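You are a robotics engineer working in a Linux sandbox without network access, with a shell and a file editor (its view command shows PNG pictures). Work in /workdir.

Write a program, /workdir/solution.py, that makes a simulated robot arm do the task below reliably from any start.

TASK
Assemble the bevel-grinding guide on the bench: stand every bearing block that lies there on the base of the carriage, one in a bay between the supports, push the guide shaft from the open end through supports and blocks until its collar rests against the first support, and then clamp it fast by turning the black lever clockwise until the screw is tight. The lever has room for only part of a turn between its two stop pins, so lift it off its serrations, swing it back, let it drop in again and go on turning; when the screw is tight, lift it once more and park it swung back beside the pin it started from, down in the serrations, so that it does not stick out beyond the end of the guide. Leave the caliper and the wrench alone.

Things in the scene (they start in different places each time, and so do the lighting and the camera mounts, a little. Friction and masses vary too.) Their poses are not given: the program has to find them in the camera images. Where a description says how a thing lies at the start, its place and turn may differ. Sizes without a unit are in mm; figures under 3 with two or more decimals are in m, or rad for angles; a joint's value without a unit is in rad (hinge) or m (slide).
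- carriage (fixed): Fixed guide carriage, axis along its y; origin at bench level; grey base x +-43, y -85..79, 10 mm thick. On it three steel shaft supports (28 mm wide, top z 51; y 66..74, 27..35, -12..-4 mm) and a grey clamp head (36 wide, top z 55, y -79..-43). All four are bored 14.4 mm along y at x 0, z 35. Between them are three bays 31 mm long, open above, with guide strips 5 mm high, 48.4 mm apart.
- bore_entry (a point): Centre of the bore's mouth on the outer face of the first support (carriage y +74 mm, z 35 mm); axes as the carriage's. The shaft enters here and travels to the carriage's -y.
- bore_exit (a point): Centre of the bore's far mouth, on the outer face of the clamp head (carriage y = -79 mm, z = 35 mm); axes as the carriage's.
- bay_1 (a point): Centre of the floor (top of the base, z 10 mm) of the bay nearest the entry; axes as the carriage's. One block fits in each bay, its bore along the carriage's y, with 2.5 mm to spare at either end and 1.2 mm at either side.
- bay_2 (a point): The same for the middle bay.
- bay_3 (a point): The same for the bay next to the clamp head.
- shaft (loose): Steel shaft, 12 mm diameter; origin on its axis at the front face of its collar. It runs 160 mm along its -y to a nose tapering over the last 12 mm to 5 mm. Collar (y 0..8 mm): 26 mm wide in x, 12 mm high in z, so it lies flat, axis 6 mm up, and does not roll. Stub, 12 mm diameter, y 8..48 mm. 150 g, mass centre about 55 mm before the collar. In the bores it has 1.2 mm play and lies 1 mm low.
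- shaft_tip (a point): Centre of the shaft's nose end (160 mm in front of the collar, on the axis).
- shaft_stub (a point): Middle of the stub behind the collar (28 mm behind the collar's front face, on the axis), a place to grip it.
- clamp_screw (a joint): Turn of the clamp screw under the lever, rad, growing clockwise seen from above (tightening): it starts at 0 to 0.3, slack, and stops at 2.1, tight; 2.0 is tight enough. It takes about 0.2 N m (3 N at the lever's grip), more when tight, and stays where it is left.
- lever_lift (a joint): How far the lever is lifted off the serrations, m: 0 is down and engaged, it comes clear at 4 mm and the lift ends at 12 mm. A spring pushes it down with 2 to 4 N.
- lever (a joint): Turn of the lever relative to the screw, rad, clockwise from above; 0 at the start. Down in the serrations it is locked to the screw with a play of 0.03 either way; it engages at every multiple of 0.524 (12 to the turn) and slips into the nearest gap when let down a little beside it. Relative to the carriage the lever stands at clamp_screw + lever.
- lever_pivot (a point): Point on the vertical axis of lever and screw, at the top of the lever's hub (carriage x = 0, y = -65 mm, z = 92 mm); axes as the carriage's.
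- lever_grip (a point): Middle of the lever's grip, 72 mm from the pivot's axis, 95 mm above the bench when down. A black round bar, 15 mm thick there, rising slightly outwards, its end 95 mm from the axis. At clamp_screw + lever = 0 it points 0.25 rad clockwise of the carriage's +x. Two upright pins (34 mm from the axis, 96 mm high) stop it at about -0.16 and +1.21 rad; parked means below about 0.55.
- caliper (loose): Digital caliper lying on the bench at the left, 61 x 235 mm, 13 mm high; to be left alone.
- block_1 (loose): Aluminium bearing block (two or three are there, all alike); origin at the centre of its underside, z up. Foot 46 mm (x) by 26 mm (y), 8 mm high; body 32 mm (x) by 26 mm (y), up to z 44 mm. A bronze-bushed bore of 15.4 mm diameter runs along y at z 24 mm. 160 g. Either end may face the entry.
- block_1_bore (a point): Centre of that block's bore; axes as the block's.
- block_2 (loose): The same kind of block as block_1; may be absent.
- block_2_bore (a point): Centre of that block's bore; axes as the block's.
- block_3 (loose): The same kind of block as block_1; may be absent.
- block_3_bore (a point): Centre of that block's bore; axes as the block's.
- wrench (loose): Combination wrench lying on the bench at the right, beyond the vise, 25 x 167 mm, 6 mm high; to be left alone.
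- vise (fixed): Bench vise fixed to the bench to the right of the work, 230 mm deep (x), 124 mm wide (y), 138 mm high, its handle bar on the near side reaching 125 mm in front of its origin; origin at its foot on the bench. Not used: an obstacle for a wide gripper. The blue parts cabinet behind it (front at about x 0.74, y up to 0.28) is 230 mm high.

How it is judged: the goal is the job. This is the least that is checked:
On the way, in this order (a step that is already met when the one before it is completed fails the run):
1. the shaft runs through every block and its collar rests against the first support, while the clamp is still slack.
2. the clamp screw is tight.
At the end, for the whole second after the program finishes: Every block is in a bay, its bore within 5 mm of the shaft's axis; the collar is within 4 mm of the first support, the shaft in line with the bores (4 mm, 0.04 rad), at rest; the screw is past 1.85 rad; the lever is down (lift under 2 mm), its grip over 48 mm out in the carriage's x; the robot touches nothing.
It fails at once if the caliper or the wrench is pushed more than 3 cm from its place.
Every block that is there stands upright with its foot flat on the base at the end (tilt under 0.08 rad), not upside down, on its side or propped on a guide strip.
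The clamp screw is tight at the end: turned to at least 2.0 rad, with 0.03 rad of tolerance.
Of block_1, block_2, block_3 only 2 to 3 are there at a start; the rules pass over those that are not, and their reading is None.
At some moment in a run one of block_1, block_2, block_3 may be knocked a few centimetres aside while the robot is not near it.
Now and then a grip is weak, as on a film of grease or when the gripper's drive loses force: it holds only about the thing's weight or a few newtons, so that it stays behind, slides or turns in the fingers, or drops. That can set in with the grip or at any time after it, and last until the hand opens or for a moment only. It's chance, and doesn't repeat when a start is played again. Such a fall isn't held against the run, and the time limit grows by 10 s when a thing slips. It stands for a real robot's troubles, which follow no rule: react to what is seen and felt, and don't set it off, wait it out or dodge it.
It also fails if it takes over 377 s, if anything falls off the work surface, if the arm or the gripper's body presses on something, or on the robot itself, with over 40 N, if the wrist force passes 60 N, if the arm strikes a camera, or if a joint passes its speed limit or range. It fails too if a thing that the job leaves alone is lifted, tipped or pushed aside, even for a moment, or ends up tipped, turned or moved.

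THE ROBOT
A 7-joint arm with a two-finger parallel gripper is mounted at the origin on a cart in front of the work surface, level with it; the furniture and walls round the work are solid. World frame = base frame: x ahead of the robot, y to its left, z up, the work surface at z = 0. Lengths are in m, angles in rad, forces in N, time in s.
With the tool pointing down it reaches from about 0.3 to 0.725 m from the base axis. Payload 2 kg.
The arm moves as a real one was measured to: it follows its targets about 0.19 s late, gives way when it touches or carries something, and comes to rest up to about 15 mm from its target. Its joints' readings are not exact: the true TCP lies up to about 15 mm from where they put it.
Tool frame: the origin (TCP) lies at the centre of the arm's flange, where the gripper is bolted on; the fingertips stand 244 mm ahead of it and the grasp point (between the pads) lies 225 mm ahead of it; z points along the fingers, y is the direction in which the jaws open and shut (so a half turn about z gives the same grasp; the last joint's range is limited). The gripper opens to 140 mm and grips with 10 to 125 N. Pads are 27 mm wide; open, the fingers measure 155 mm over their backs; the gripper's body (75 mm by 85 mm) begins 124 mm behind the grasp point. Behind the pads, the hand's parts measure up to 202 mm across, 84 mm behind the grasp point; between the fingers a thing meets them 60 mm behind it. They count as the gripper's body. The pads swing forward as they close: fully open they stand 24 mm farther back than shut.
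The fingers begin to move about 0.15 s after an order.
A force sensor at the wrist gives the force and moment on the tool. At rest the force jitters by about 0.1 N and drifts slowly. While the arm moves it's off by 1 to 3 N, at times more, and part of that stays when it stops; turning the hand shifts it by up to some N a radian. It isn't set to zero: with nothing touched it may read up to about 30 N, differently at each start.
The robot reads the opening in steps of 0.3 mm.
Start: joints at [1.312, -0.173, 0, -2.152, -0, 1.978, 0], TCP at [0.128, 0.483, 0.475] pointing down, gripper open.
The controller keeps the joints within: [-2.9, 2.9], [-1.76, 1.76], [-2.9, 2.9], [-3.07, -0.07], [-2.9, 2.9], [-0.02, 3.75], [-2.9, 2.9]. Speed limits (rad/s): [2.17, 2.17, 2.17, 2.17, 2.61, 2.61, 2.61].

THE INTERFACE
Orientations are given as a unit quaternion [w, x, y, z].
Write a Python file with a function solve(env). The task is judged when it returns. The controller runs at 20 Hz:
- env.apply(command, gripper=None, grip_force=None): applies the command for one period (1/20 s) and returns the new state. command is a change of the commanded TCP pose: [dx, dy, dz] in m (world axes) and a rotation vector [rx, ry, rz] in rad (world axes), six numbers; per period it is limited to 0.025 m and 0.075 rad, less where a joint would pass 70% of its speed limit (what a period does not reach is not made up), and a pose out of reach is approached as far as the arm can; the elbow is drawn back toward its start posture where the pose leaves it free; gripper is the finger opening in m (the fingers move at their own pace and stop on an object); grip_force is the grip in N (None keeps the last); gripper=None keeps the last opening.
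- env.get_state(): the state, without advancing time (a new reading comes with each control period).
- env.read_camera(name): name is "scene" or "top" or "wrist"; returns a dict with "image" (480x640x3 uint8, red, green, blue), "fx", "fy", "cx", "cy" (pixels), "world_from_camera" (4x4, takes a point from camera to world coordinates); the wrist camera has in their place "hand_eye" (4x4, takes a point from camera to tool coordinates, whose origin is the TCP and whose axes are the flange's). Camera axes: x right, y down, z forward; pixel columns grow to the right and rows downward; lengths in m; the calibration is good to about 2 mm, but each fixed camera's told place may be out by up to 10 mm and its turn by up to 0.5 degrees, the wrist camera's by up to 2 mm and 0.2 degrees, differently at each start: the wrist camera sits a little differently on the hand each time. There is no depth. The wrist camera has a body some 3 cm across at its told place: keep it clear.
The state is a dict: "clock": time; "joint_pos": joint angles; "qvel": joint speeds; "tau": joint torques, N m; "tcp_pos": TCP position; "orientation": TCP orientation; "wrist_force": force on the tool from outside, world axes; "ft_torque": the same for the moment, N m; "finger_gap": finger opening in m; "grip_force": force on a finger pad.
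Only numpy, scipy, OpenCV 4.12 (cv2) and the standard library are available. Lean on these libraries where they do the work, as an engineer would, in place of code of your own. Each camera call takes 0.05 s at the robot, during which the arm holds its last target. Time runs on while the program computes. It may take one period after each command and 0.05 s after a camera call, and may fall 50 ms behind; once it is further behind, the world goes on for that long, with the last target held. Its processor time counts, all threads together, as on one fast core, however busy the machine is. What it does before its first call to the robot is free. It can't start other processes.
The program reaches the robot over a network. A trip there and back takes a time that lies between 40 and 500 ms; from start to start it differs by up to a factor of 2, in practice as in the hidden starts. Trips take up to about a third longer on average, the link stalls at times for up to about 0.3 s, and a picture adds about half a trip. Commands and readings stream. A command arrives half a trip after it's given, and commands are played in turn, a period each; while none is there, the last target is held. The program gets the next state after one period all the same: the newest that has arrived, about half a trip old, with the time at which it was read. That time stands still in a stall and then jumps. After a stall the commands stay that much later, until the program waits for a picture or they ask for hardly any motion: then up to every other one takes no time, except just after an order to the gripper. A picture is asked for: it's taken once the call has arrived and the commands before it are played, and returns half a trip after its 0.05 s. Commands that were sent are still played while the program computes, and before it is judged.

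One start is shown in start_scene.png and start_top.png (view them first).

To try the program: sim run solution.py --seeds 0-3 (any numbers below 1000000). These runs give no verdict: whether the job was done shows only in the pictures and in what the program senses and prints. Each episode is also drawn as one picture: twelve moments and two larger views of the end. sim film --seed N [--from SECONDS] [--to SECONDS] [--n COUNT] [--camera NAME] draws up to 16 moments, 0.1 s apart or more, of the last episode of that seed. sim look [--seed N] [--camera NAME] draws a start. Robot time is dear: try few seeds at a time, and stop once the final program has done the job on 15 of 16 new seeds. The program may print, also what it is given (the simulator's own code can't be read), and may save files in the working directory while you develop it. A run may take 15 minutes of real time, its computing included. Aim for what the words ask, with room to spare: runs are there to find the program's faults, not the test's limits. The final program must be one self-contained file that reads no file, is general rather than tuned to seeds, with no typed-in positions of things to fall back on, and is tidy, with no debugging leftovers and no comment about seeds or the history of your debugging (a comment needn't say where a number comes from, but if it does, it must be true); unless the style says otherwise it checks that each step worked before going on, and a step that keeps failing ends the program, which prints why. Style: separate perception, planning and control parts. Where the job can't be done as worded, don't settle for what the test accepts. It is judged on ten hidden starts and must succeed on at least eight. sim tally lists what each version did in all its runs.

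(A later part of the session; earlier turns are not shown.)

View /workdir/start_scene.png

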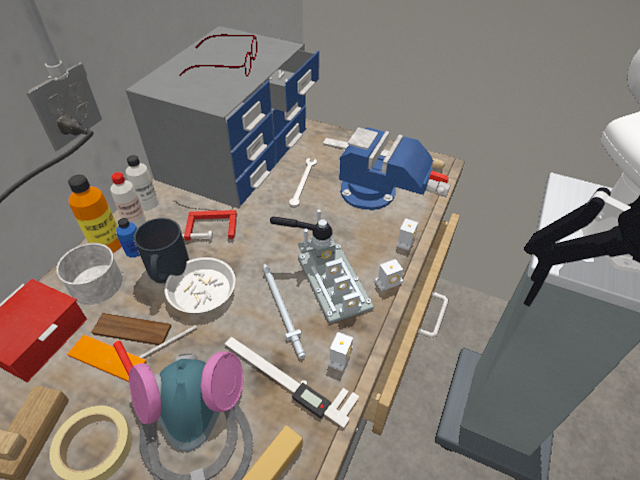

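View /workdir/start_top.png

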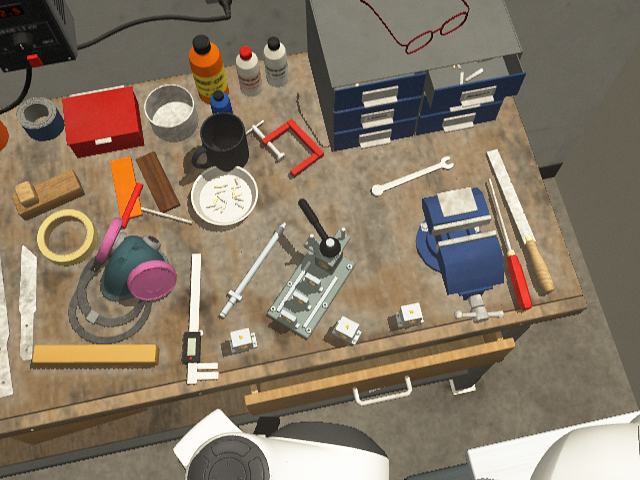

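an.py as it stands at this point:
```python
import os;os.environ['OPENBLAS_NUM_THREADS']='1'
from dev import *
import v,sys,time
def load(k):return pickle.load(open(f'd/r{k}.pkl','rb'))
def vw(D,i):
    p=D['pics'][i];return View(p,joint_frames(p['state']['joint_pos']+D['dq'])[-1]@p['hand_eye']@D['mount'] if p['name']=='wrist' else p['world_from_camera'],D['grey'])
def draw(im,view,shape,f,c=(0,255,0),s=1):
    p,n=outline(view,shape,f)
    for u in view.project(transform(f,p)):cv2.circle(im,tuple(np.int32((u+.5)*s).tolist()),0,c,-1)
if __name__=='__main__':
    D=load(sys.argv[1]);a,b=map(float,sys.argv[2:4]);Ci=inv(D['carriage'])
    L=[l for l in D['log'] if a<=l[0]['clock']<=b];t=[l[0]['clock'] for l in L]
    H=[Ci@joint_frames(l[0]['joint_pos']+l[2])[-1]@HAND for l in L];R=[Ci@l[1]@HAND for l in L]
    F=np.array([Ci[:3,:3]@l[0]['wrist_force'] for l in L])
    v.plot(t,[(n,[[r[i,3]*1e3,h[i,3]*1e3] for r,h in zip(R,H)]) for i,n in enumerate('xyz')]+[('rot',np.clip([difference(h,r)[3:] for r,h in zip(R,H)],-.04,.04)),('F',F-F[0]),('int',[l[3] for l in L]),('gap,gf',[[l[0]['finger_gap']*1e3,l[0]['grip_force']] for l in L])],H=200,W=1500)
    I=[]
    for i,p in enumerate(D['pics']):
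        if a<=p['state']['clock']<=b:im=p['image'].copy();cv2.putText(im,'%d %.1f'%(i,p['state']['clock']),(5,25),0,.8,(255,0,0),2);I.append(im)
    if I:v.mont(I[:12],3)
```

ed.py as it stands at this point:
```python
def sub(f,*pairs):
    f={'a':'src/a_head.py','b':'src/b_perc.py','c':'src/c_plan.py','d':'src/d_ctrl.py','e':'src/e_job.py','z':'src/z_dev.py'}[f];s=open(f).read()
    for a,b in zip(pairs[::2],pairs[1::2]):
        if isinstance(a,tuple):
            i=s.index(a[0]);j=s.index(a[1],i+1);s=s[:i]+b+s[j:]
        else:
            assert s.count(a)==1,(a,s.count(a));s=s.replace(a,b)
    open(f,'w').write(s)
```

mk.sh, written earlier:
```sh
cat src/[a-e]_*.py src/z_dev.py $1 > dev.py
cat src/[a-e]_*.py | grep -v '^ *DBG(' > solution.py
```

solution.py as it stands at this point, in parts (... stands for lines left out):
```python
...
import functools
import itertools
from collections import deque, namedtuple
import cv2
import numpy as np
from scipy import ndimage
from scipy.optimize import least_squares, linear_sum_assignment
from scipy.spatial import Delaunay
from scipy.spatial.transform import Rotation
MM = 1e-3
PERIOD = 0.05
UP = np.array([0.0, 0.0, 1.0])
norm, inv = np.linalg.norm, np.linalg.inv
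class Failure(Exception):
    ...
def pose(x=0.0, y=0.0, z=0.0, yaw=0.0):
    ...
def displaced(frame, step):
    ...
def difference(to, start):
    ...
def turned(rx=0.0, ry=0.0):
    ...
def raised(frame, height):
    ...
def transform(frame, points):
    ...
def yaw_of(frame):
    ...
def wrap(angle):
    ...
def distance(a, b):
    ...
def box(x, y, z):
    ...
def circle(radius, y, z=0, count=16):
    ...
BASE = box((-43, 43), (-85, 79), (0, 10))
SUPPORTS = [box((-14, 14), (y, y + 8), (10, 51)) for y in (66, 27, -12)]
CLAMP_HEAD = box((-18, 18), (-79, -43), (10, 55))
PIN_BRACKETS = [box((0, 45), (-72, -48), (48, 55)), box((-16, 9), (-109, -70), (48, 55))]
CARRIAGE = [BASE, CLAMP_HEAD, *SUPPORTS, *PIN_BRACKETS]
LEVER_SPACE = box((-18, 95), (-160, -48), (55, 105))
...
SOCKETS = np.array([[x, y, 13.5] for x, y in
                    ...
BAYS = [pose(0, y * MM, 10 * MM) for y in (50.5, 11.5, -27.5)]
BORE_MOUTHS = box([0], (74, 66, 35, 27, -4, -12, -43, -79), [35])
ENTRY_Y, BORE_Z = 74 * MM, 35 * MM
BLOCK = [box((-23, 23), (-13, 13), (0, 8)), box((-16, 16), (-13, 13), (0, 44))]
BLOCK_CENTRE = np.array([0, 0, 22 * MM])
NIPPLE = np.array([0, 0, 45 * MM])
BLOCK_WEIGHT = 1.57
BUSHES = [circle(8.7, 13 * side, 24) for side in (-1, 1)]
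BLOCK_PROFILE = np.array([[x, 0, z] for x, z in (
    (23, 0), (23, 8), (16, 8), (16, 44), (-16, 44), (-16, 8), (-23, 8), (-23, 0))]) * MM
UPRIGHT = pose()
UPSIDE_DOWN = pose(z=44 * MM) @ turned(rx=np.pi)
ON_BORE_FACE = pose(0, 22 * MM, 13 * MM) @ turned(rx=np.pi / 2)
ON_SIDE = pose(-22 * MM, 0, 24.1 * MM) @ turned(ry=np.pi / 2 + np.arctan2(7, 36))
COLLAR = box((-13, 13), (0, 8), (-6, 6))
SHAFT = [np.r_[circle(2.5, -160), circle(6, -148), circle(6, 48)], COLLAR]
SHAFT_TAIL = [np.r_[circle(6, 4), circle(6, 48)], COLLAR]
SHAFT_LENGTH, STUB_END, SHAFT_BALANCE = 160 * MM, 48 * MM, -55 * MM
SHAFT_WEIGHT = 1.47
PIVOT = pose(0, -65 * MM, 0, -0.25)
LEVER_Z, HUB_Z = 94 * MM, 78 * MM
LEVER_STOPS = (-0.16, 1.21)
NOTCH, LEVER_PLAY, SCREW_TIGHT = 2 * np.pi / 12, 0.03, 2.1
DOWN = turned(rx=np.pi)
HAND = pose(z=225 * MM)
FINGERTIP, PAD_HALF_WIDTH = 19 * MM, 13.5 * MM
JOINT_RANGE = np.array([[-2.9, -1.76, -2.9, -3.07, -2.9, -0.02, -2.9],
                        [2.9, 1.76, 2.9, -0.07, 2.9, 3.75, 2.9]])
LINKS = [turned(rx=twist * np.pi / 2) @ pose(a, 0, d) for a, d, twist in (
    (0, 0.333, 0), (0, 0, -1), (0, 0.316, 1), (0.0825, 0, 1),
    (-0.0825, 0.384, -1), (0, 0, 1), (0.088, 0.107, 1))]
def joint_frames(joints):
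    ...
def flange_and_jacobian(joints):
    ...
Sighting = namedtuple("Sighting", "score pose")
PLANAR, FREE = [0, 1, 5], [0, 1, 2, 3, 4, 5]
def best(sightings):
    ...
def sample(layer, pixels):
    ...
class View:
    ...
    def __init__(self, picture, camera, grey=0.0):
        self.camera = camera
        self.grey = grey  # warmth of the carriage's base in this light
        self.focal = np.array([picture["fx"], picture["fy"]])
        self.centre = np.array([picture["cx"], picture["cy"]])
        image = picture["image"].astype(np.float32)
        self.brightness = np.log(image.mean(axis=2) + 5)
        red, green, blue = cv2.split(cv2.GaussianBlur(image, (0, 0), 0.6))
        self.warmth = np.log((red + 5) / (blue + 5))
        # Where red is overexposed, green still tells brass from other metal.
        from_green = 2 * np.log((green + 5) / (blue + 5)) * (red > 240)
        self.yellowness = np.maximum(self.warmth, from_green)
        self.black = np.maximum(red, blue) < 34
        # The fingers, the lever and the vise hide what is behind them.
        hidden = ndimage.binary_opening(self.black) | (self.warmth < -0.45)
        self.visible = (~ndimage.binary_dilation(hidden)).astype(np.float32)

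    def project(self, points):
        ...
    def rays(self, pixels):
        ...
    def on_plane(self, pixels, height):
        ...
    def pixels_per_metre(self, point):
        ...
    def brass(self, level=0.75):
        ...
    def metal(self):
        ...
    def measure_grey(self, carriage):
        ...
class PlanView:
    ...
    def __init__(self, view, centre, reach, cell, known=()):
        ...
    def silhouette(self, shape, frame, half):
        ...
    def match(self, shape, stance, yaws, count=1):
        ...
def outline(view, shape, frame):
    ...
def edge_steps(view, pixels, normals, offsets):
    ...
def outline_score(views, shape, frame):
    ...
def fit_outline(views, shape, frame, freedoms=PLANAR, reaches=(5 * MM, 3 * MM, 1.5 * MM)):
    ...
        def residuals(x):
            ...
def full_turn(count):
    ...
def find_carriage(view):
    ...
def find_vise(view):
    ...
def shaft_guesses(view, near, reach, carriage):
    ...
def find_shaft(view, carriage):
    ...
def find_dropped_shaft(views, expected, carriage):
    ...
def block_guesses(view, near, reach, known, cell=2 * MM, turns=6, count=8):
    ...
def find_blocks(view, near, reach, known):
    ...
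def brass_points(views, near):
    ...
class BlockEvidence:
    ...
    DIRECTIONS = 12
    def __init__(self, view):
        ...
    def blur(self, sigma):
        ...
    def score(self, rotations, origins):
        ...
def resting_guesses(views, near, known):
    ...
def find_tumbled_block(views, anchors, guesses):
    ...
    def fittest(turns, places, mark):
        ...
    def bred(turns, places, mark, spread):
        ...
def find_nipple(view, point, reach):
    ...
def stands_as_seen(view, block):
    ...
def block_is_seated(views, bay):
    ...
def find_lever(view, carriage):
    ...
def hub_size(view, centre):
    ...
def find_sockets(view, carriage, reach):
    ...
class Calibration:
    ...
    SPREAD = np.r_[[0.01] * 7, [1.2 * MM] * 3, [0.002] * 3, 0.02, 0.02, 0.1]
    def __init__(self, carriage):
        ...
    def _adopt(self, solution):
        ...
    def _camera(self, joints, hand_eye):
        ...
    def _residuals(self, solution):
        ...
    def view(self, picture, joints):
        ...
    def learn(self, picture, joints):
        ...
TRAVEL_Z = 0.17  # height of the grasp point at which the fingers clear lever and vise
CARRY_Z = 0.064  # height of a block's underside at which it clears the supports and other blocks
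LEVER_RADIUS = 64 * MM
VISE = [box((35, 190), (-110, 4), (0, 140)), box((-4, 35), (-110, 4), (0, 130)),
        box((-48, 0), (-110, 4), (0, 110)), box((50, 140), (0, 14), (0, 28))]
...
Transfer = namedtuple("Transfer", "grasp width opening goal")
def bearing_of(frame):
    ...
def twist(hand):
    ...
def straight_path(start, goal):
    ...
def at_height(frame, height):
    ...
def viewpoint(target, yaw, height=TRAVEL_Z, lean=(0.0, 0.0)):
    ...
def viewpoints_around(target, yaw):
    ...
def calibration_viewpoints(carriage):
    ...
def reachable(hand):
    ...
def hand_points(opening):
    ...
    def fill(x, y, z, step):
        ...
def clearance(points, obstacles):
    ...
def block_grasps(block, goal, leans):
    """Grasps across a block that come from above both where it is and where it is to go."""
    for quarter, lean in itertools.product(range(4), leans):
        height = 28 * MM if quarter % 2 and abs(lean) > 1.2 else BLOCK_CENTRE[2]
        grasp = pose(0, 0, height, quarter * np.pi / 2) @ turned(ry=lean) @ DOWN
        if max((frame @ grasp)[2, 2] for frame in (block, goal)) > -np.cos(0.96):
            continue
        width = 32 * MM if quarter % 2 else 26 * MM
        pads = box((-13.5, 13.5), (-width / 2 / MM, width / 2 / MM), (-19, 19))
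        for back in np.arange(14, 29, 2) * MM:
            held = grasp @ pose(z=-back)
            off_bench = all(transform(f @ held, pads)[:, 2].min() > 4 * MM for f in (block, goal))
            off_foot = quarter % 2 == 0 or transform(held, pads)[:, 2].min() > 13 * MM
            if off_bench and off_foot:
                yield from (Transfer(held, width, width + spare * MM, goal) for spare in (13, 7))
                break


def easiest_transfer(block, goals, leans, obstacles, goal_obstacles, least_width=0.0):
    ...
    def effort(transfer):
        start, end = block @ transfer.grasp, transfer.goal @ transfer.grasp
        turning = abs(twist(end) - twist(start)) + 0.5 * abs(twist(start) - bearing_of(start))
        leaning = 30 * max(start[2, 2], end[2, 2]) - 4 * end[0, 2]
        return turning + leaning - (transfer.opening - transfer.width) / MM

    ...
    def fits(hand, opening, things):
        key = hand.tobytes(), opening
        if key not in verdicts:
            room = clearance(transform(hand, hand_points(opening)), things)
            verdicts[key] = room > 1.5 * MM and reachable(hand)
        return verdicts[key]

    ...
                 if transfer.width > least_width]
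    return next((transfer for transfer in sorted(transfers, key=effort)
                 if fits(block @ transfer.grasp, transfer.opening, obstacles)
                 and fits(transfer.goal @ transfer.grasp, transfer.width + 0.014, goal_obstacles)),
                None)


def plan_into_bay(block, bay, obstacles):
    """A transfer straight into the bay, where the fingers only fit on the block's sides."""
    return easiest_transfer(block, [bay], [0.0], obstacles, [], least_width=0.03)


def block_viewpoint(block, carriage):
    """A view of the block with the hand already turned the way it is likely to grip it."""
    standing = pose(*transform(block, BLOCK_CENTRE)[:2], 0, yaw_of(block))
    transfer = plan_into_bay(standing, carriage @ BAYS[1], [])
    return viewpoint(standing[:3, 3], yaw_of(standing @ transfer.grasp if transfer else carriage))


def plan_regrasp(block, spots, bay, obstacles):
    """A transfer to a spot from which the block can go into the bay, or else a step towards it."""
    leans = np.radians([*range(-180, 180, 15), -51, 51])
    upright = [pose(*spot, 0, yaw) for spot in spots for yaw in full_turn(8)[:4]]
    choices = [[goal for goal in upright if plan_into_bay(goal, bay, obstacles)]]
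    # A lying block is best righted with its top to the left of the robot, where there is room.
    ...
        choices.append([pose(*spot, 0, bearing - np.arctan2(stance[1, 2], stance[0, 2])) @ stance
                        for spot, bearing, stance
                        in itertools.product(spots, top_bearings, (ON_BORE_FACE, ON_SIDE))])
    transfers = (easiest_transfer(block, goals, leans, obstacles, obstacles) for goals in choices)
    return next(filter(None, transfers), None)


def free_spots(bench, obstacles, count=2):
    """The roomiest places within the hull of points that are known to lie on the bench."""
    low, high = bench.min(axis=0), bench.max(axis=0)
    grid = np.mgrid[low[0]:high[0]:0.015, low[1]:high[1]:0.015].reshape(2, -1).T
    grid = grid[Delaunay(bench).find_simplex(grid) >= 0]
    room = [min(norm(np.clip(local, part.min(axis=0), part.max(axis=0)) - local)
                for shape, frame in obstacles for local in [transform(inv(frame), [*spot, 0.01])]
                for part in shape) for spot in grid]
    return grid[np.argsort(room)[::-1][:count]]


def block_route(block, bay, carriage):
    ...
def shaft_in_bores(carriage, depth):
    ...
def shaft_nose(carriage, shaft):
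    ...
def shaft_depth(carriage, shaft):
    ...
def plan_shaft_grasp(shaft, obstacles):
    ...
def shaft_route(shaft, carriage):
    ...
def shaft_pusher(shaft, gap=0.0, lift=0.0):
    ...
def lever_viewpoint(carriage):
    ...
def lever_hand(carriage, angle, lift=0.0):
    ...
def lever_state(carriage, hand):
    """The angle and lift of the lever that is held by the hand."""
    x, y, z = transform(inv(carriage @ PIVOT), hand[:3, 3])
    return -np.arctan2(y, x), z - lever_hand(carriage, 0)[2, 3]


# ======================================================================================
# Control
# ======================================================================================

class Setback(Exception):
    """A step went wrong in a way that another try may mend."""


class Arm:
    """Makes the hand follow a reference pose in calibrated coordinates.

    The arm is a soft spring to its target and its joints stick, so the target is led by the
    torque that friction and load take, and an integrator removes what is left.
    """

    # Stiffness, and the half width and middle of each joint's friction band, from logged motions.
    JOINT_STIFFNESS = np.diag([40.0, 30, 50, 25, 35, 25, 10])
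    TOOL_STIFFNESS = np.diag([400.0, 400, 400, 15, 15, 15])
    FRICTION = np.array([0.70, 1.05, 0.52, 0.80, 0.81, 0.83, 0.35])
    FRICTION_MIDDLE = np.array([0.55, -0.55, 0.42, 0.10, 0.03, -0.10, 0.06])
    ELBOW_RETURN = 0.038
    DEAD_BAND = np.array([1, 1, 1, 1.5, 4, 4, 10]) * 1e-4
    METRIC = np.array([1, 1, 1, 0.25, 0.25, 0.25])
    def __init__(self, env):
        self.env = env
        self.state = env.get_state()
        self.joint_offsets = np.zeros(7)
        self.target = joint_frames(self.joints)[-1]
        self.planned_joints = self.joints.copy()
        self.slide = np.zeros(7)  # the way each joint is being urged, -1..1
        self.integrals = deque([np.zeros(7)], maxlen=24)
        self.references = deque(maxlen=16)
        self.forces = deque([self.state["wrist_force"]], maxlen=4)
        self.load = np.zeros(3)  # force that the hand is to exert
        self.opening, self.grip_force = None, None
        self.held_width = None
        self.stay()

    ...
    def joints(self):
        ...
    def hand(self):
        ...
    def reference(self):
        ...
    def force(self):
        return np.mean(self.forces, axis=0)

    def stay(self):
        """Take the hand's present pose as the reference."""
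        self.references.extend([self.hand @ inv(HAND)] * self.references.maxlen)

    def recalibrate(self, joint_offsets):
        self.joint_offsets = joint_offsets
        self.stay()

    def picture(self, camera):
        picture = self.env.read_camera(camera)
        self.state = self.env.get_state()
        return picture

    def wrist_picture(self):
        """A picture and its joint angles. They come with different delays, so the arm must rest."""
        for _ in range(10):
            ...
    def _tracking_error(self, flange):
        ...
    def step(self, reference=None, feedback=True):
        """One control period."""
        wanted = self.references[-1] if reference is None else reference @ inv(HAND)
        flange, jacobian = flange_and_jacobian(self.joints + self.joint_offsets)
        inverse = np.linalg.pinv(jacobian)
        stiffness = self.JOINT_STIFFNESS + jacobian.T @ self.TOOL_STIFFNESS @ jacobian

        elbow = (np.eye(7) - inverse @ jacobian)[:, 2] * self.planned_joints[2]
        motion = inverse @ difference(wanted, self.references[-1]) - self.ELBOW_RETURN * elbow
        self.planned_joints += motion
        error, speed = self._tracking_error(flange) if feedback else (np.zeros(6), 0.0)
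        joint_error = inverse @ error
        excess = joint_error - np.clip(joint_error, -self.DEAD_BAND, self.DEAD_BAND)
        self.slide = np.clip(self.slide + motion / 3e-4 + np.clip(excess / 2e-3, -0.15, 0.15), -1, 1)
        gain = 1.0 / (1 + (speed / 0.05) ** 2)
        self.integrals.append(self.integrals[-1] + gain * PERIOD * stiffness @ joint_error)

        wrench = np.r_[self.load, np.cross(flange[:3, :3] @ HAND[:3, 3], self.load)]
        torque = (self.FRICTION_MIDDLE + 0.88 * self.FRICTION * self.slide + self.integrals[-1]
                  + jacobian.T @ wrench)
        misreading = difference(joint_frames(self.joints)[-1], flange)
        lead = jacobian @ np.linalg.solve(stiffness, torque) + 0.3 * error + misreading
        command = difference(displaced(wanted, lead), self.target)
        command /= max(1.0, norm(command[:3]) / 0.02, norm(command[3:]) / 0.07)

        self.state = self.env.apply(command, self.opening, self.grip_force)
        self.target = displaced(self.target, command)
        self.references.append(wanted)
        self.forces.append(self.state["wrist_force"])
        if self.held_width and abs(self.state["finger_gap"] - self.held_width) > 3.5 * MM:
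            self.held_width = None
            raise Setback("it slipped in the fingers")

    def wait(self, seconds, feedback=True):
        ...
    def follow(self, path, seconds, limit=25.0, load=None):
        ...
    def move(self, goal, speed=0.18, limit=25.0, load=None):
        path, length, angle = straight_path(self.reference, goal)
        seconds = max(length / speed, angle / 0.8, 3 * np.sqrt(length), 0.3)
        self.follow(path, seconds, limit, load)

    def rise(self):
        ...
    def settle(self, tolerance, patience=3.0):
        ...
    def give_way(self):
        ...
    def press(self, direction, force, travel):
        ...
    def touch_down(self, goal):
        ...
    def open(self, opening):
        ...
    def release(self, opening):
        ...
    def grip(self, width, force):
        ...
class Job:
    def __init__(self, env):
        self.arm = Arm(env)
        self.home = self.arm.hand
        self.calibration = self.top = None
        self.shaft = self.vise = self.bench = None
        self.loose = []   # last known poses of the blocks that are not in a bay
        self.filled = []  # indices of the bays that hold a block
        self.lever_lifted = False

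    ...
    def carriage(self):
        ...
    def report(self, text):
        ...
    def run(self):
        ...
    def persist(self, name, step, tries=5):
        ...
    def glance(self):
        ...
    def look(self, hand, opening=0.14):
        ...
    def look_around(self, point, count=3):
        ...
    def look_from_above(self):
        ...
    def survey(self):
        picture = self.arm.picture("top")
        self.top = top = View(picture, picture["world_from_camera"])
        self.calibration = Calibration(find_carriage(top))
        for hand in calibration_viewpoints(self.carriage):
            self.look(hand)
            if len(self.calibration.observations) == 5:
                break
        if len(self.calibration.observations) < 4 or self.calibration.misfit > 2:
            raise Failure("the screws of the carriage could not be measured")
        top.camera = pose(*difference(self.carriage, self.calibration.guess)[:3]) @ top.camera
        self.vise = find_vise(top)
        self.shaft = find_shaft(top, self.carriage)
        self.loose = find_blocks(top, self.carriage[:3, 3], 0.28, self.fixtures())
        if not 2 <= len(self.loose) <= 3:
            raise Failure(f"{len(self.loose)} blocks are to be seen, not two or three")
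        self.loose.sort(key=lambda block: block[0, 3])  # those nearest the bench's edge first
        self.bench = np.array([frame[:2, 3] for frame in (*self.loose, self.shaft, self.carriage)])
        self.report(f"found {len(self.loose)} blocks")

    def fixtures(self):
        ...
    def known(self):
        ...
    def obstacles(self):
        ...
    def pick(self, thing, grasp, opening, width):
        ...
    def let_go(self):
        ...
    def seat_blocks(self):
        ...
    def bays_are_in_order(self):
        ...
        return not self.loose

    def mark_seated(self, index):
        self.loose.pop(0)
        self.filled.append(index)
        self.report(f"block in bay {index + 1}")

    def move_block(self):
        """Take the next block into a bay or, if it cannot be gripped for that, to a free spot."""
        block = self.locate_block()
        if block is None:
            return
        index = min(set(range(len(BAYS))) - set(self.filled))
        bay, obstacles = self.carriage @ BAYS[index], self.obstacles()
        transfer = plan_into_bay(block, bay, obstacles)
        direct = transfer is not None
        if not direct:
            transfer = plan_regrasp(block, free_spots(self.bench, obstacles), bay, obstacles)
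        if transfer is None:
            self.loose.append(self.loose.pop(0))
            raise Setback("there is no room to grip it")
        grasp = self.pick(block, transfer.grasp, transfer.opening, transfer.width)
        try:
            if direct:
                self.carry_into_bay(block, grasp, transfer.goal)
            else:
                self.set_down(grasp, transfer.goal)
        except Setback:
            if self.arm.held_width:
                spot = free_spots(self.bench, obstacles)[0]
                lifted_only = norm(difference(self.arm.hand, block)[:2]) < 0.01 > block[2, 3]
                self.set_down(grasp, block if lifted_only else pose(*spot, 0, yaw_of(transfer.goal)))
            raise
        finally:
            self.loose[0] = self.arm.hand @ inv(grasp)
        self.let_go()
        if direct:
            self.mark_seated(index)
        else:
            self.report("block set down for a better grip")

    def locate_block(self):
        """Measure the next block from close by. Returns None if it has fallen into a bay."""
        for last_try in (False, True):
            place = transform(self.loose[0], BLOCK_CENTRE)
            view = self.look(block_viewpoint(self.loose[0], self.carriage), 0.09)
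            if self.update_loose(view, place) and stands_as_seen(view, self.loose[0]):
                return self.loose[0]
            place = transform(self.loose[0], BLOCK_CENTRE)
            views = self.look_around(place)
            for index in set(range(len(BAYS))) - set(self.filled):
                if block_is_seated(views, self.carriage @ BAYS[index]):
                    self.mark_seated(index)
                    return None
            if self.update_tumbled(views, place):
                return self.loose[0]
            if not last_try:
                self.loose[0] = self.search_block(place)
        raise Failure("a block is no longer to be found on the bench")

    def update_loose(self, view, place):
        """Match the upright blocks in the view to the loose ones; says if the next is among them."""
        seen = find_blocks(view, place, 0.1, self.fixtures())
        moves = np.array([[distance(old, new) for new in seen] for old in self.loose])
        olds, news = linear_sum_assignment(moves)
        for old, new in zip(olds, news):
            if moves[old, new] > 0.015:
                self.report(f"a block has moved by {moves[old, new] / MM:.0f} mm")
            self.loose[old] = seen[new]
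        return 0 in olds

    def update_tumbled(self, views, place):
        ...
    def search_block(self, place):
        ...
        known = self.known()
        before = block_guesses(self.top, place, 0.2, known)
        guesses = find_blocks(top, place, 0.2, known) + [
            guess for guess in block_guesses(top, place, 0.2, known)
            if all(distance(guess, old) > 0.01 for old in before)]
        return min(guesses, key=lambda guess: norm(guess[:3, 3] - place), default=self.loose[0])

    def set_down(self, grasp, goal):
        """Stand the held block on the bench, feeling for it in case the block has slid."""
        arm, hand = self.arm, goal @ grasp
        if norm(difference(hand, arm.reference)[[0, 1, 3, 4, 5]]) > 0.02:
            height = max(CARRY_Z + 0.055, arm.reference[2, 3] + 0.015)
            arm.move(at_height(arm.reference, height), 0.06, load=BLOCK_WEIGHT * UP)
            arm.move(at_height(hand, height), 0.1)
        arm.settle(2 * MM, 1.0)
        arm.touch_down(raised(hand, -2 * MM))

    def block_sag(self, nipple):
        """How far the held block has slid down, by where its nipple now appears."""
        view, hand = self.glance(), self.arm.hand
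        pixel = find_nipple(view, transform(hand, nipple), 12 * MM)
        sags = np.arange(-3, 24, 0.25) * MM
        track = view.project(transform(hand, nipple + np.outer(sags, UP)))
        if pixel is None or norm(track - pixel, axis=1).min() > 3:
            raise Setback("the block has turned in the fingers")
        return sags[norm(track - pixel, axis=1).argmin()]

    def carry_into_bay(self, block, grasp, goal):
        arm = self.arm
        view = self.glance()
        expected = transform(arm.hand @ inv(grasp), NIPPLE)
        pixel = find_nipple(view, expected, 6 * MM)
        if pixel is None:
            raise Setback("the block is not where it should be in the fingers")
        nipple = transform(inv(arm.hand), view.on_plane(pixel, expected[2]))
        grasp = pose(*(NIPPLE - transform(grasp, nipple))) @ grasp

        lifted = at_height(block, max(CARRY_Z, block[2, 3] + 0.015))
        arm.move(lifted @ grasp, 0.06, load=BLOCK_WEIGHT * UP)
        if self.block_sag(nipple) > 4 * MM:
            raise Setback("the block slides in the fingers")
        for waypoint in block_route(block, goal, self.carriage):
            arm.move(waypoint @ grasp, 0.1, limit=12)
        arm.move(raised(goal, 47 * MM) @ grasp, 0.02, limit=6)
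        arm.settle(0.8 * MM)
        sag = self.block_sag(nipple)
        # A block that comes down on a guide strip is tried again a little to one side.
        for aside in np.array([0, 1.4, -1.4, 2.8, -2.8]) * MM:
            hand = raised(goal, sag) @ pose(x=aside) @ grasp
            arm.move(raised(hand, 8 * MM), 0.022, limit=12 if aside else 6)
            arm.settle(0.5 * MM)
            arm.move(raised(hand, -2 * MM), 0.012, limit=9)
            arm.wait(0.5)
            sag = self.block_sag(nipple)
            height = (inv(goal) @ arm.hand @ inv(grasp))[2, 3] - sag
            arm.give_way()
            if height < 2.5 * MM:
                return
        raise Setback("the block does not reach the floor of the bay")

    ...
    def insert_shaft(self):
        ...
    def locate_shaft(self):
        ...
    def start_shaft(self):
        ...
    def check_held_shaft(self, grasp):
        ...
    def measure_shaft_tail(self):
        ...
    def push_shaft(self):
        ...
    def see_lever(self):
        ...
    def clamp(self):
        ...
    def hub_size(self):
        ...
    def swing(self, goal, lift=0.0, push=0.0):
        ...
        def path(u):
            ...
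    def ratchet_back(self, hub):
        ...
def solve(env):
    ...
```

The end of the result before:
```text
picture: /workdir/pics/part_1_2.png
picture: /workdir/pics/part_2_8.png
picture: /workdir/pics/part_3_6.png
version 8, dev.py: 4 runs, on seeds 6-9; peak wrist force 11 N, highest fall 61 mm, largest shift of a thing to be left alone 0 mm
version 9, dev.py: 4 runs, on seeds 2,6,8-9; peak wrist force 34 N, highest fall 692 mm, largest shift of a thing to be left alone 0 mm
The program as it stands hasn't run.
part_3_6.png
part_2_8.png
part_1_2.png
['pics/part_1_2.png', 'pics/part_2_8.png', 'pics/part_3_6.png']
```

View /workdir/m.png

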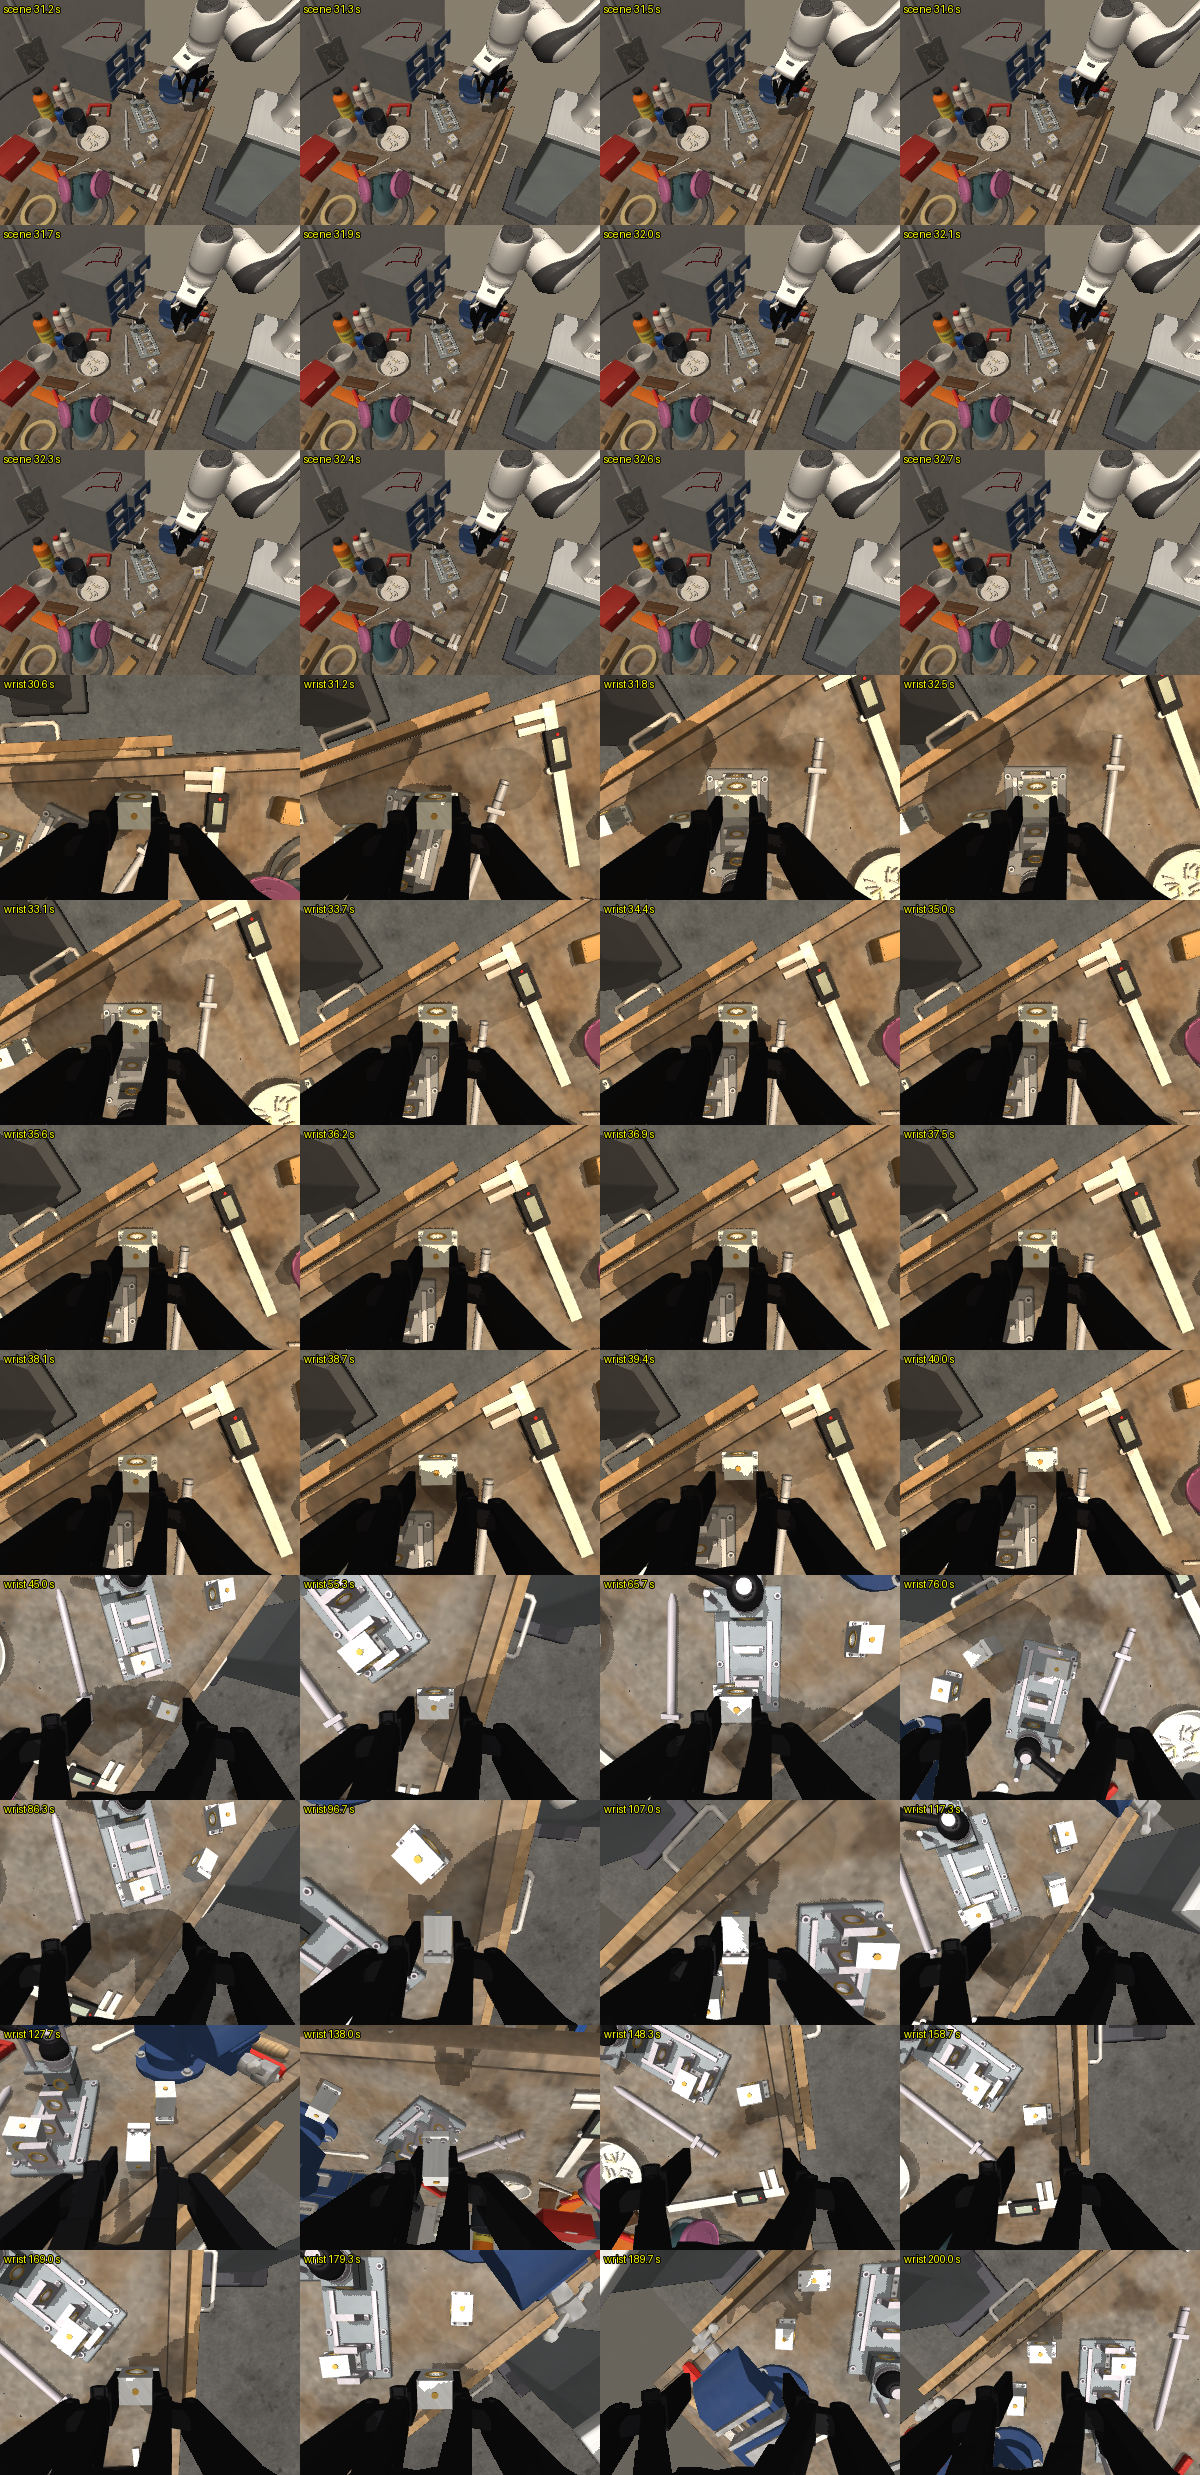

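```bash
cd /workdir; cat > t9.py <<'E'
from an import *
for k in sys.argv[1:]:
    D=load(k);o=[]
    for p in D['pics'][1:]:
        l=D['log'][p['tick']-1]
        if l[1][2,3]>.36:o.append('%.0f:%.0f/%.1f'%(p['state']['clock'],1e3*norm(difference(l[1],joint_frames(p['state']['joint_pos']+l[2])[-1])*Arm.METRIC),abs(l[3]).max()))
    print(k,*o)
E
python3 t9.py 14415 36678 51200
python3 - <<'E'
from ed import sub
sub('b',('        # Where red is overexposed','        self.black'),'''        # Green tells brass from red paint, and from other metal where red is overexposed.
        from_green = 2 * np.log((green + 5) / (blue + 5))
        self.yellowness = np.where(red > 240, from_green, np.minimum(from_green, self.warmth))
        self.yellowness[green < 0.5 * red] = 0
''')
sub('d','self.planned_joints = self.joints.copy()','self.target_joints = self.joints.copy()',
'''        elbow = (np.eye(7) - inverse @ jacobian)[:, 2] * self.planned_joints[2]
        motion = inverse @ difference(wanted, self.references[-1]) - self.ELBOW_RETURN * elbow
        self.planned_joints += motion
''','''        motion = self._joint_step(jacobian, difference(wanted, self.references[-1]))
''',
('        command = difference(displaced','        self.references.append'),'        self._send(displaced(wanted, lead))\n',
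'    def step(','''    def _joint_step(self, jacobian, step):
        """The joint motion for a step of the flange, while the controller draws the elbow back."""
        elbow = -self.ELBOW_RETURN * self.target_joints[2] * np.eye(7)[2]
        return elbow + np.linalg.pinv(jacobian) @ (step - jacobian @ elbow)

    def _send(self, goal):
        """Move the target towards the goal by no more than the controller takes in one period."""
        flange, jacobian = flange_and_jacobian(self.target_joints)
        command = difference(goal, self.target)
        fastest = np.abs(self._joint_step(jacobian, command) / self.SPEED_LIMIT).max() / PERIOD
        command /= max(1.0, norm(command[:3]) / 0.022, norm(command[3:]) / 0.07, fastest / 0.6)
        self.state = self.env.apply(command, self.opening, self.grip_force)
        self.target = displaced(self.target, command)
        self.target_joints += self._joint_step(jacobian, difference(self.target, flange))

    def step(''',
'    ELBOW_RETURN = 0.038\n','    ELBOW_RETURN = 0.038\n    SPEED_LIMIT = np.array([2.17] * 4 + [2.61] * 3)\n',
'''    def recalibrate(self, joint_offsets):
''','''    def recalibrate(self, joint_offsets):
        """Adopt new offsets, at rest in free space. A large miss here means lost commands."""
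        miss = difference(self.hand @ inv(HAND), self.references[-1])
        if norm(miss * self.METRIC) > 0.012:
            DBG("resync", miss)
            self.target = displaced(self.target, miss)
''','angle / 0.8,','angle / 0.7,')
sub('c','''    for quarter, lean in itertools.product(range(4), leans):
        height''','''    for quarter, lean, aside in itertools.product(range(4), leans, (0, -1.5 * MM, 1.5 * MM)):
        if lean and aside:
            continue
        height''','held = grasp @ pose(z=-back)','held = grasp @ pose(aside, 0, -back)',
'room > 1.5 * MM','room > 0.7 * MM',
'return turning + leaning - (transfer','return round(turning + leaning, 1) + 100 * abs(transfer.grasp[:2, 3] @ transfer.grasp[:2, 0]) - (transfer',
'def free_spots','''def lowest_lift(block, goal, grasp, obstacles):
    """The least lift at which block and hand get to the goal: a block that falls far bounces."""
    corners = transform(inv(grasp), box((-23, 0, 23), (-13, 0, 13), (0, 22, 44)))
    points = np.vstack([hand_points(0.032), corners])
    for lift in (0.015, 0.03, 0.06):
        path, _, _ = straight_path(raised(block, lift) @ grasp, raised(goal, lift) @ grasp)
        swept = np.vstack([transform(path(u), points) for u in np.linspace(0.1, 0.9, 12)])
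        if swept[:, 2].min() > 0.01 and clearance(swept, obstacles) > 5 * MM:
            return lift
    return 0.075


def free_spots''')
sub('e',('        index = min(set(range','        bay, obstacles'),'        index = self.free_bay()\n',
'''        if transfer is None:
            self.loose.append(self.loose.pop(0))
            raise Setback("there is no room to grip it")
''','''        if transfer is None:
            self.postpone("there is no room to grip it")
''',
'    def move_block','''    def postpone(self, reason):
        self.loose.append(self.loose.pop(0))
        raise Setback(reason)

    def free_bay(self):
        """The first empty bay on which no other block has fallen."""
        for index in sorted(set(range(len(BAYS))) - set(self.filled)):
            into_bay = inv(self.carriage @ BAYS[index])
            others = [transform(into_bay @ block, BLOCK_CENTRE) for block in self.loose[1:]]
            if all(abs(x) > 0.05 or abs(y) > 0.03 for x, y, _ in others):
                return index
        return self.postpone("another block lies on its bay")

    def move_block''',
'self.set_down(grasp, transfer.goal)','self.set_down(block, transfer.goal, grasp)',
('                spot = free_spots','            raise\n        finally:\n            self.loose'),'''                held = self.arm.reference @ inv(grasp)
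                near_start = distance(held, block) < 0.02 and block[2, 3] < 2 * MM
                spot = block[:2, 3] if near_start else free_spots(self.bench, obstacles)[0]
                self.set_down(held, pose(*spot, 0, yaw_of(held)), grasp)
''',
('    def set_down','    def block_sag'),'''    def set_down(self, block, goal, grasp):
        """Put the held block on the bench, feeling for it in case the block has slid."""
        arm = self.arm
        if norm(np.delete(difference(goal, block), 2)) > 0.02:
            lift = lowest_lift(block, goal, grasp, self.obstacles())
            over = raised(goal, lift) @ grasp
            height = max(over[2, 3], arm.reference[2, 3] + 0.015)
            arm.move(at_height(arm.reference, height), 0.06, load=BLOCK_WEIGHT * UP)
            arm.move(at_height(over, height), 0.08)
        arm.settle(2 * MM, 1.0)
        arm.touch_down(raised(goal, -2 * MM) @ grasp)

''',
('        lifted = at_height(block, max','        for waypoint in block_route'),'''        arm.move(raised(block, 0.012) @ grasp, 0.03, load=BLOCK_WEIGHT * UP)
        arm.wait(0.3)
        if self.block_sag(nipple) > 3 * MM:
            raise Setback("the block slides in the fingers")
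        arm.move(at_height(block, max(CARRY_Z, block[2, 3] + 0.015)) @ grasp, 0.08)
''',
'''        seen = find_blocks(view, place, 0.1, self.fixtures())
        moves = np.array([[distance(old, new) for new in seen] for old in self.loose])
        olds, news = linear_sum_assignment(moves)
        for old, new in zip(olds, news):''','''        seen = [block for block in find_blocks(view, place, 0.1, self.fixtures())
                if stands_as_seen(view, block)]
        moves = np.array([[min(distance(old, new), 0.12) for new in seen] for old in self.loose])
        pairs = {old: new for old, new in zip(*linear_sum_assignment(np.sqrt(moves)))
                 if moves[old, new] < 0.12}
        for old, new in pairs.items():''','return 0 in olds','return 0 in pairs',
' and stands_as_seen(view, self.loose[0]):',':')
E
sh mk.sh; time sim run dev.py --seeds 10-13,2,3 | grep -v -E ' (sag|swing|block|inhand) +[-0-9[]'
```

```text
14415 4:7/0.1 11:3/0.0 15:3/0.0 17:4/0.0 21:2/0.0 37:2/0.2 42:3/0.2 45:16/0.2 48:4/0.2 53:9/0.2 78:13/5.3 83:15/4.8 86:18/4.8 88:8/4.8 112:13/1.6 116:11/1.6 119:18/1.6 122:16/1.6 150:89/2.2 158:23/7.1 191:83/10.7 202:5/11.1 230:9/11.5
36678 5:5/0.1 12:4/0.1 16:3/0.1 19:5/0.1 24:3/0.0 38:3/0.3 41:3/0.3 44:4/0.3 47:3/0.3 65:3/0.5 68:5/0.5 71:5/0.5 74:5/0.5 102:2/0.4 109:2/0.4 112:8/0.4 115:3/0.4 140:21/0.6 173:13/3.0 205:11/3.7 237:12/3.2 241:30/3.2 244:19/3.2 260:4/4.8 263:6/4.8 266:30/4.8
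51200 5:7/0.1 11:4/0.0 15:3/0.1 18:5/0.1 22:4/0.0 50:2/0.1 76:6/0.6 108:3/0.2 111:27/0.2 114:10/0.2 150:8/1.5 198:6/2.0
seed 10: ran (248.6 s, 2.81 s of it while the program computed)
  peaks (forces smoothed over 0.04 s; joint_speed as a share of its limit): {'wrist_N': 12.45, 'joint_speed': 0.59}
  printed:
      20.0 s  found 3 blocks
      26.1 s  a block has moved by 43 mm
          48.3 landed [ 0.503  0.958 -1.055]
      49.8 s  block in bay 1
      79.6 s  seating a block: the hand met something in its way
          116.9 landed [-0.073 -0.335 -1.173]
     118.3 s  block in bay 2
          147.4 landed [0.121 0.603 0.448]
     148.7 s  block in bay 3
          156.0 seated [ 0.302  0.71  -0.15 ] [-0.013  0.207 -0.013 -0.211]
          156.0 seated [-0.268 -0.67  -0.357] [-0.002  0.043 -0.001 -0.043]
          156.0 seated [-0.211 -0.409 -0.044] [-0.     0.041  0.001 -0.04 ]
          159.5 shaft 1.0
          169.0 held 0.9956 [ 0.27  -0.458 -0.   ] 51.7463 0.0079
          178.7 started [-0.481  0.913 -0.118  0.185 -0.352  2.966]
          183.1 tail 0.9286 [-0.756 -0.805  0.   ]
          194.1 tail 0.7705 [0.167 0.551 0.   ]
     194.1 s  shaft home
          214.2 lifted [1.097 0.009] 0.9976
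          220.2 back 0.9984
          227.9 press 1.1154 1.0828
          231.2 lifted [1.088 0.01 ] 0.995
          237.1 back 0.9978
          241.3 press 0.0723 0.0356
     246.8 s  screw tight, lever parked at 0.01 rad
     246.8 s  done
    dump 44414 cal [ 0.028 -0.035  0.467 -0.367  1.743 -1.248 -0.696  0.818  0.137 -0.795  0.222  0.631 -0.105  0.055 -0.093  0.041] 14 0.41718229526543527 0.04045886144630247
seed 11: ran (205.52 s, 2.73 s of it while the program computed)
  peaks (forces smoothed over 0.04 s; joint_speed as a share of its limit): {'wrist_N': 12.37, 'joint_speed': 0.59}
  printed:
      18.6 s  found 3 blocks
      25.4 s  a block has moved by 53 mm
          50.6 landed [ 0.342  0.005 -0.11 ]
      51.8 s  block in bay 1
          77.9 landed [0.068 0.84  0.114]
      79.3 s  block in bay 2
          103.5 landed [ 0.04  -0.202 -0.526]
     104.7 s  block in bay 3
          115.2 seated [ 0.638 -0.411  0.181] [-0.007  0.137 -0.007 -0.139]
          115.2 seated [-0.2    0.344  0.323] [-0.005  0.19  -0.004 -0.19 ]
          115.2 seated [-0.254 -0.433  0.269] [ 0.     0.048  0.001 -0.047]
          118.4 shaft 0.9993
          127.8 held 0.9865 [ 0.07  -0.207  0.   ] 41.6309 0.0085
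          136.0 started [-0.943  0.239  0.558  0.97   0.085  0.962]
          140.0 tail 0.9258 [-1.369 -0.838  0.   ]
          150.1 tail 0.7602 [-0.353  0.598  0.   ]
     150.1 s  shaft home
          172.3 lifted [1.102 0.01 ] 0.9966
          177.7 back 0.9985
          185.3 press 1.1155 1.0828
          188.7 lifted [1.084 0.01 ] 0.9959
          194.3 back 0.999
          198.4 press 0.0745 0.0356
     203.7 s  screw tight, lever parked at 0.01 rad
     203.7 s  done
    dump 21059 cal [ 0.064  0.14   0.486 -0.205  1.774 -1.297 -0.953 -0.197 -0.578 -1.013 -0.261 -1.458 -0.461  0.6    0.101  0.01 ] 13 0.617654367190202 -0.05084892873301612
seed 12: ran (157.33 s, 2.51 s of it while the program computed)
  peaks (forces smoothed over 0.04 s; joint_speed as a share of its limit): {'wrist_N': 12.45, 'joint_speed': 0.59}
  printed:
      15.2 s  found 2 blocks
          39.9 landed [ 0.03  -0.04   0.309]
      41.1 s  block in bay 1
      46.3 s  a block has moved by 61 mm
          67.6 landed [0.323 0.322 0.214]
      68.7 s  block in bay 2
          74.2 seated [ 0.183 -0.285  0.063] [-0.001  0.012 -0.001 -0.012]
          74.2 seated [-0.02   0.341  0.16 ] [ 0.002 -0.059  0.001  0.06 ]
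          76.8 shaft 0.9991
          85.7 held 0.9826 [ 0.278 -0.069 -0.   ] 51.7535 0.0079
          93.2 started [-0.254  0.443  0.005  0.616 -0.593  1.12 ]
          96.8 tail 0.9123 [-1.065 -0.043  0.   ]
          106.6 tail 0.7517 [-0.087  0.204  0.   ]
     106.6 s  shaft home
          126.8 lifted [1.105 0.009] 0.9952
          131.6 back 0.9952
          138.9 press 1.115 1.0828
          142.7 lifted [1.06  0.009] 0.9953
          147.4 back 0.9939
          151.7 press 0.0703 0.0356
     155.7 s  screw tight, lever parked at 0.01 rad
     155.7 s  done
    dump 57755 cal [ 0.04  -0.074  0.503 -0.398  1.72  -1.181 -0.994 -0.508  1.175  1.53   0.509  1.428  0.124 -0.005 -0.21   0.109] 12 0.45135565596124494 -0.03696311643108781
seed 13: ran (203.64 s, 4.67 s of it while the program computed)
  peaks (forces smoothed over 0.04 s; joint_speed as a share of its limit): {'wrist_N': 16.59, 'joint_speed': 0.59}
  printed:
      17.0 s  found 2 blocks
          41.8 landed [0.534 0.272 0.092]
      43.2 s  block in bay 1
          68.1 landed [ 0.222 -0.402  0.077]
      69.3 s  block in bay 2
          79.3 seated [ 0.697 -0.11   0.06 ] [-0.008  0.189 -0.01  -0.193]
          79.3 seated [ 0.123 -0.809 -0.199] [-0.001  0.064 -0.001 -0.064]
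          82.4 shaft 0.9986
          91.7 held 0.6495 [-2.841  5.253  0.02 ] 0.0 0.0
      91.7 s  inserting the shaft: it slipped in the fingers
          96.3 shaft 0.8591
          102.1 resync [-0.03  -0.017  0.002  0.049 -0.073  0.005]
          102.1 dropped 0.9517 [ 0.97   0.242 -0.     0.092 -0.242  0.97  -0.     0.093  0.     0.     1.     0.006]
          113.2 held 0.9868 [ 0.314 -0.063 -0.   ] 52.0355 0.0079
          123.7 started [-1.062  1.037 -0.182 -4.337 -3.13   0.181]
          128.4 tail 0.9149 [-0.587 -0.785  0.   ]
          139.3 tail 0.7529 [0.375 0.515 0.   ]
     139.3 s  shaft home
          145.0 resync [-0.002  0.012 -0.007  0.114 -0.067  0.003]
          162.2 lifted [1.088 0.009] 0.9957
          168.5 back 0.9972
          177.4 press 1.1053 1.0828
          183.6 lifted [1.065 0.009] 0.9939
          189.9 back 0.9955
          195.9 press 0.0824 0.0356
     201.9 s  screw tight, lever parked at 0.02 rad
     201.9 s  done
    dump 26631 cal [-0.038  0.102  0.477 -0.298  1.751 -1.254 -0.923 -1.111  0.392  0.622 -0.879 -0.225 -0.116 -0.528 -0.155  0.043] 15 0.5186792949428061 -0.03565125126761203
seed 2: ran (187.83 s, 2.84 s of it while the program computed)
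  peaks (forces smoothed over 0.04 s; joint_speed as a share of its limit): {'wrist_N': 12.51, 'joint_speed': 0.59}
  printed:
      15.7 s  found 3 blocks
          42.9 landed [0.22  0.365 0.355]
      44.0 s  block in bay 1
          69.2 landed [-0.293  0.137  0.087]
      70.4 s  block in bay 2
          95.5 landed [ 0.099 -0.187 -0.104]
      96.7 s  block in bay 3
          106.0 seated [ 0.234  2.498 -0.291] [-0.006  0.132 -0.007 -0.135]
          106.0 seated [-0.132 -0.162 -0.223] [ 0.001 -0.069  0.001  0.069]
          106.0 seated [ 0.01  -0.056 -0.159] [ 0.    0.01  0.   -0.01]
          108.5 shaft 0.9983
          117.2 held 0.9776 [ 0.06   0.149 -0.   ] 51.6947 0.0079
          125.5 started [-0.472  0.46   0.052  0.346 -0.267  1.02 ]
          129.0 tail 0.9142 [-1.301 -0.149  0.   ]
          138.5 tail 0.7558 [-0.041  0.103  0.   ]
     138.5 s  shaft home
          158.2 lifted [1.099 0.009] 0.9942
          162.8 back 0.9967
          170.4 press 1.1128 1.0828
          173.0 lifted [1.056 0.009] 0.9941
          177.7 back 0.9987
          182.0 press 0.0697 0.0356
     186.2 s  screw tight, lever parked at 0.01 rad
     186.2 s  done
    dump 33827 cal [-0.061 -0.134  0.402 -0.475  1.723 -1.147 -0.941 -0.263  0.139 -0.059  0.909 -0.583 -0.287 -0.49  -0.034  0.018] 11 0.40657764713032074 -0.021385889138124503
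seed 3: ran (208.19 s, 2.86 s of it while the program computed)
  peaks (forces smoothed over 0.04 s; joint_speed as a share of its limit): {'wrist_N': 13.05, 'joint_speed': 0.59}
  printed:
      21.1 s  found 3 blocks
          47.8 landed [ 0.357 -0.405  0.342]
      49.1 s  block in bay 1
          74.2 landed [ 0.406 -0.514  0.024]
      75.5 s  block in bay 2
          103.4 landed [ 0.155 -0.498  0.178]
     104.8 s  block in bay 3
          114.8 seated [ 1.14   2.557 -0.295] [-0.005  0.107 -0.005 -0.11 ]
          114.8 seated [ 0.075 -1.003 -0.306] [ 0.    -0.013  0.     0.013]
          114.8 seated [-0.139 -0.78  -0.174] [ 0.     0.055  0.001 -0.053]
          118.2 shaft 0.9995
          127.8 held 0.9732 [ 0.268 -0.247 -0.001] 51.9971 0.0079
          136.6 started [-0.126  0.076 -0.032  0.304 -0.143  0.315]
          141.8 tail 0.9251 [-0.517 -1.578  0.   ]
          152.6 tail 0.7592 [-0.25   0.651  0.   ]
     152.6 s  shaft home
          174.7 lifted [1.095 0.01 ] 0.9976
          180.2 back 0.9966
          188.0 press 1.1148 1.0828
          191.5 lifted [1.082 0.01 ] 0.997
          197.0 back 0.997
          201.2 press 0.0728 0.0356
     206.5 s  screw tight, lever parked at 0.01 rad
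     206.5 s  done
    dump 31595 cal [-0.103  0.024  0.355 -0.346  1.762 -1.304 -0.815 -0.51   0.815  0.704  0.51   0.953  0.073 -0.077  0.361 -0.027] 11 0.45418693803091253 0.010335235407679257
seed 2 drawn, picture: /workdir/pics/film_66_2.png
seed 3 drawn, picture: /workdir/pics/film_66_3.png
seed 10 drawn, picture: /workdir/pics/film_66_10.png
seed 11 drawn, picture: /workdir/pics/film_66_11.png
seed 12 drawn, picture: /workdir/pics/film_66_12.png
seed 13 drawn, picture: /workdir/pics/film_66_13.png
6 run

real	19m20.505s
user	0m0.036s
sys	0m0.025s
```

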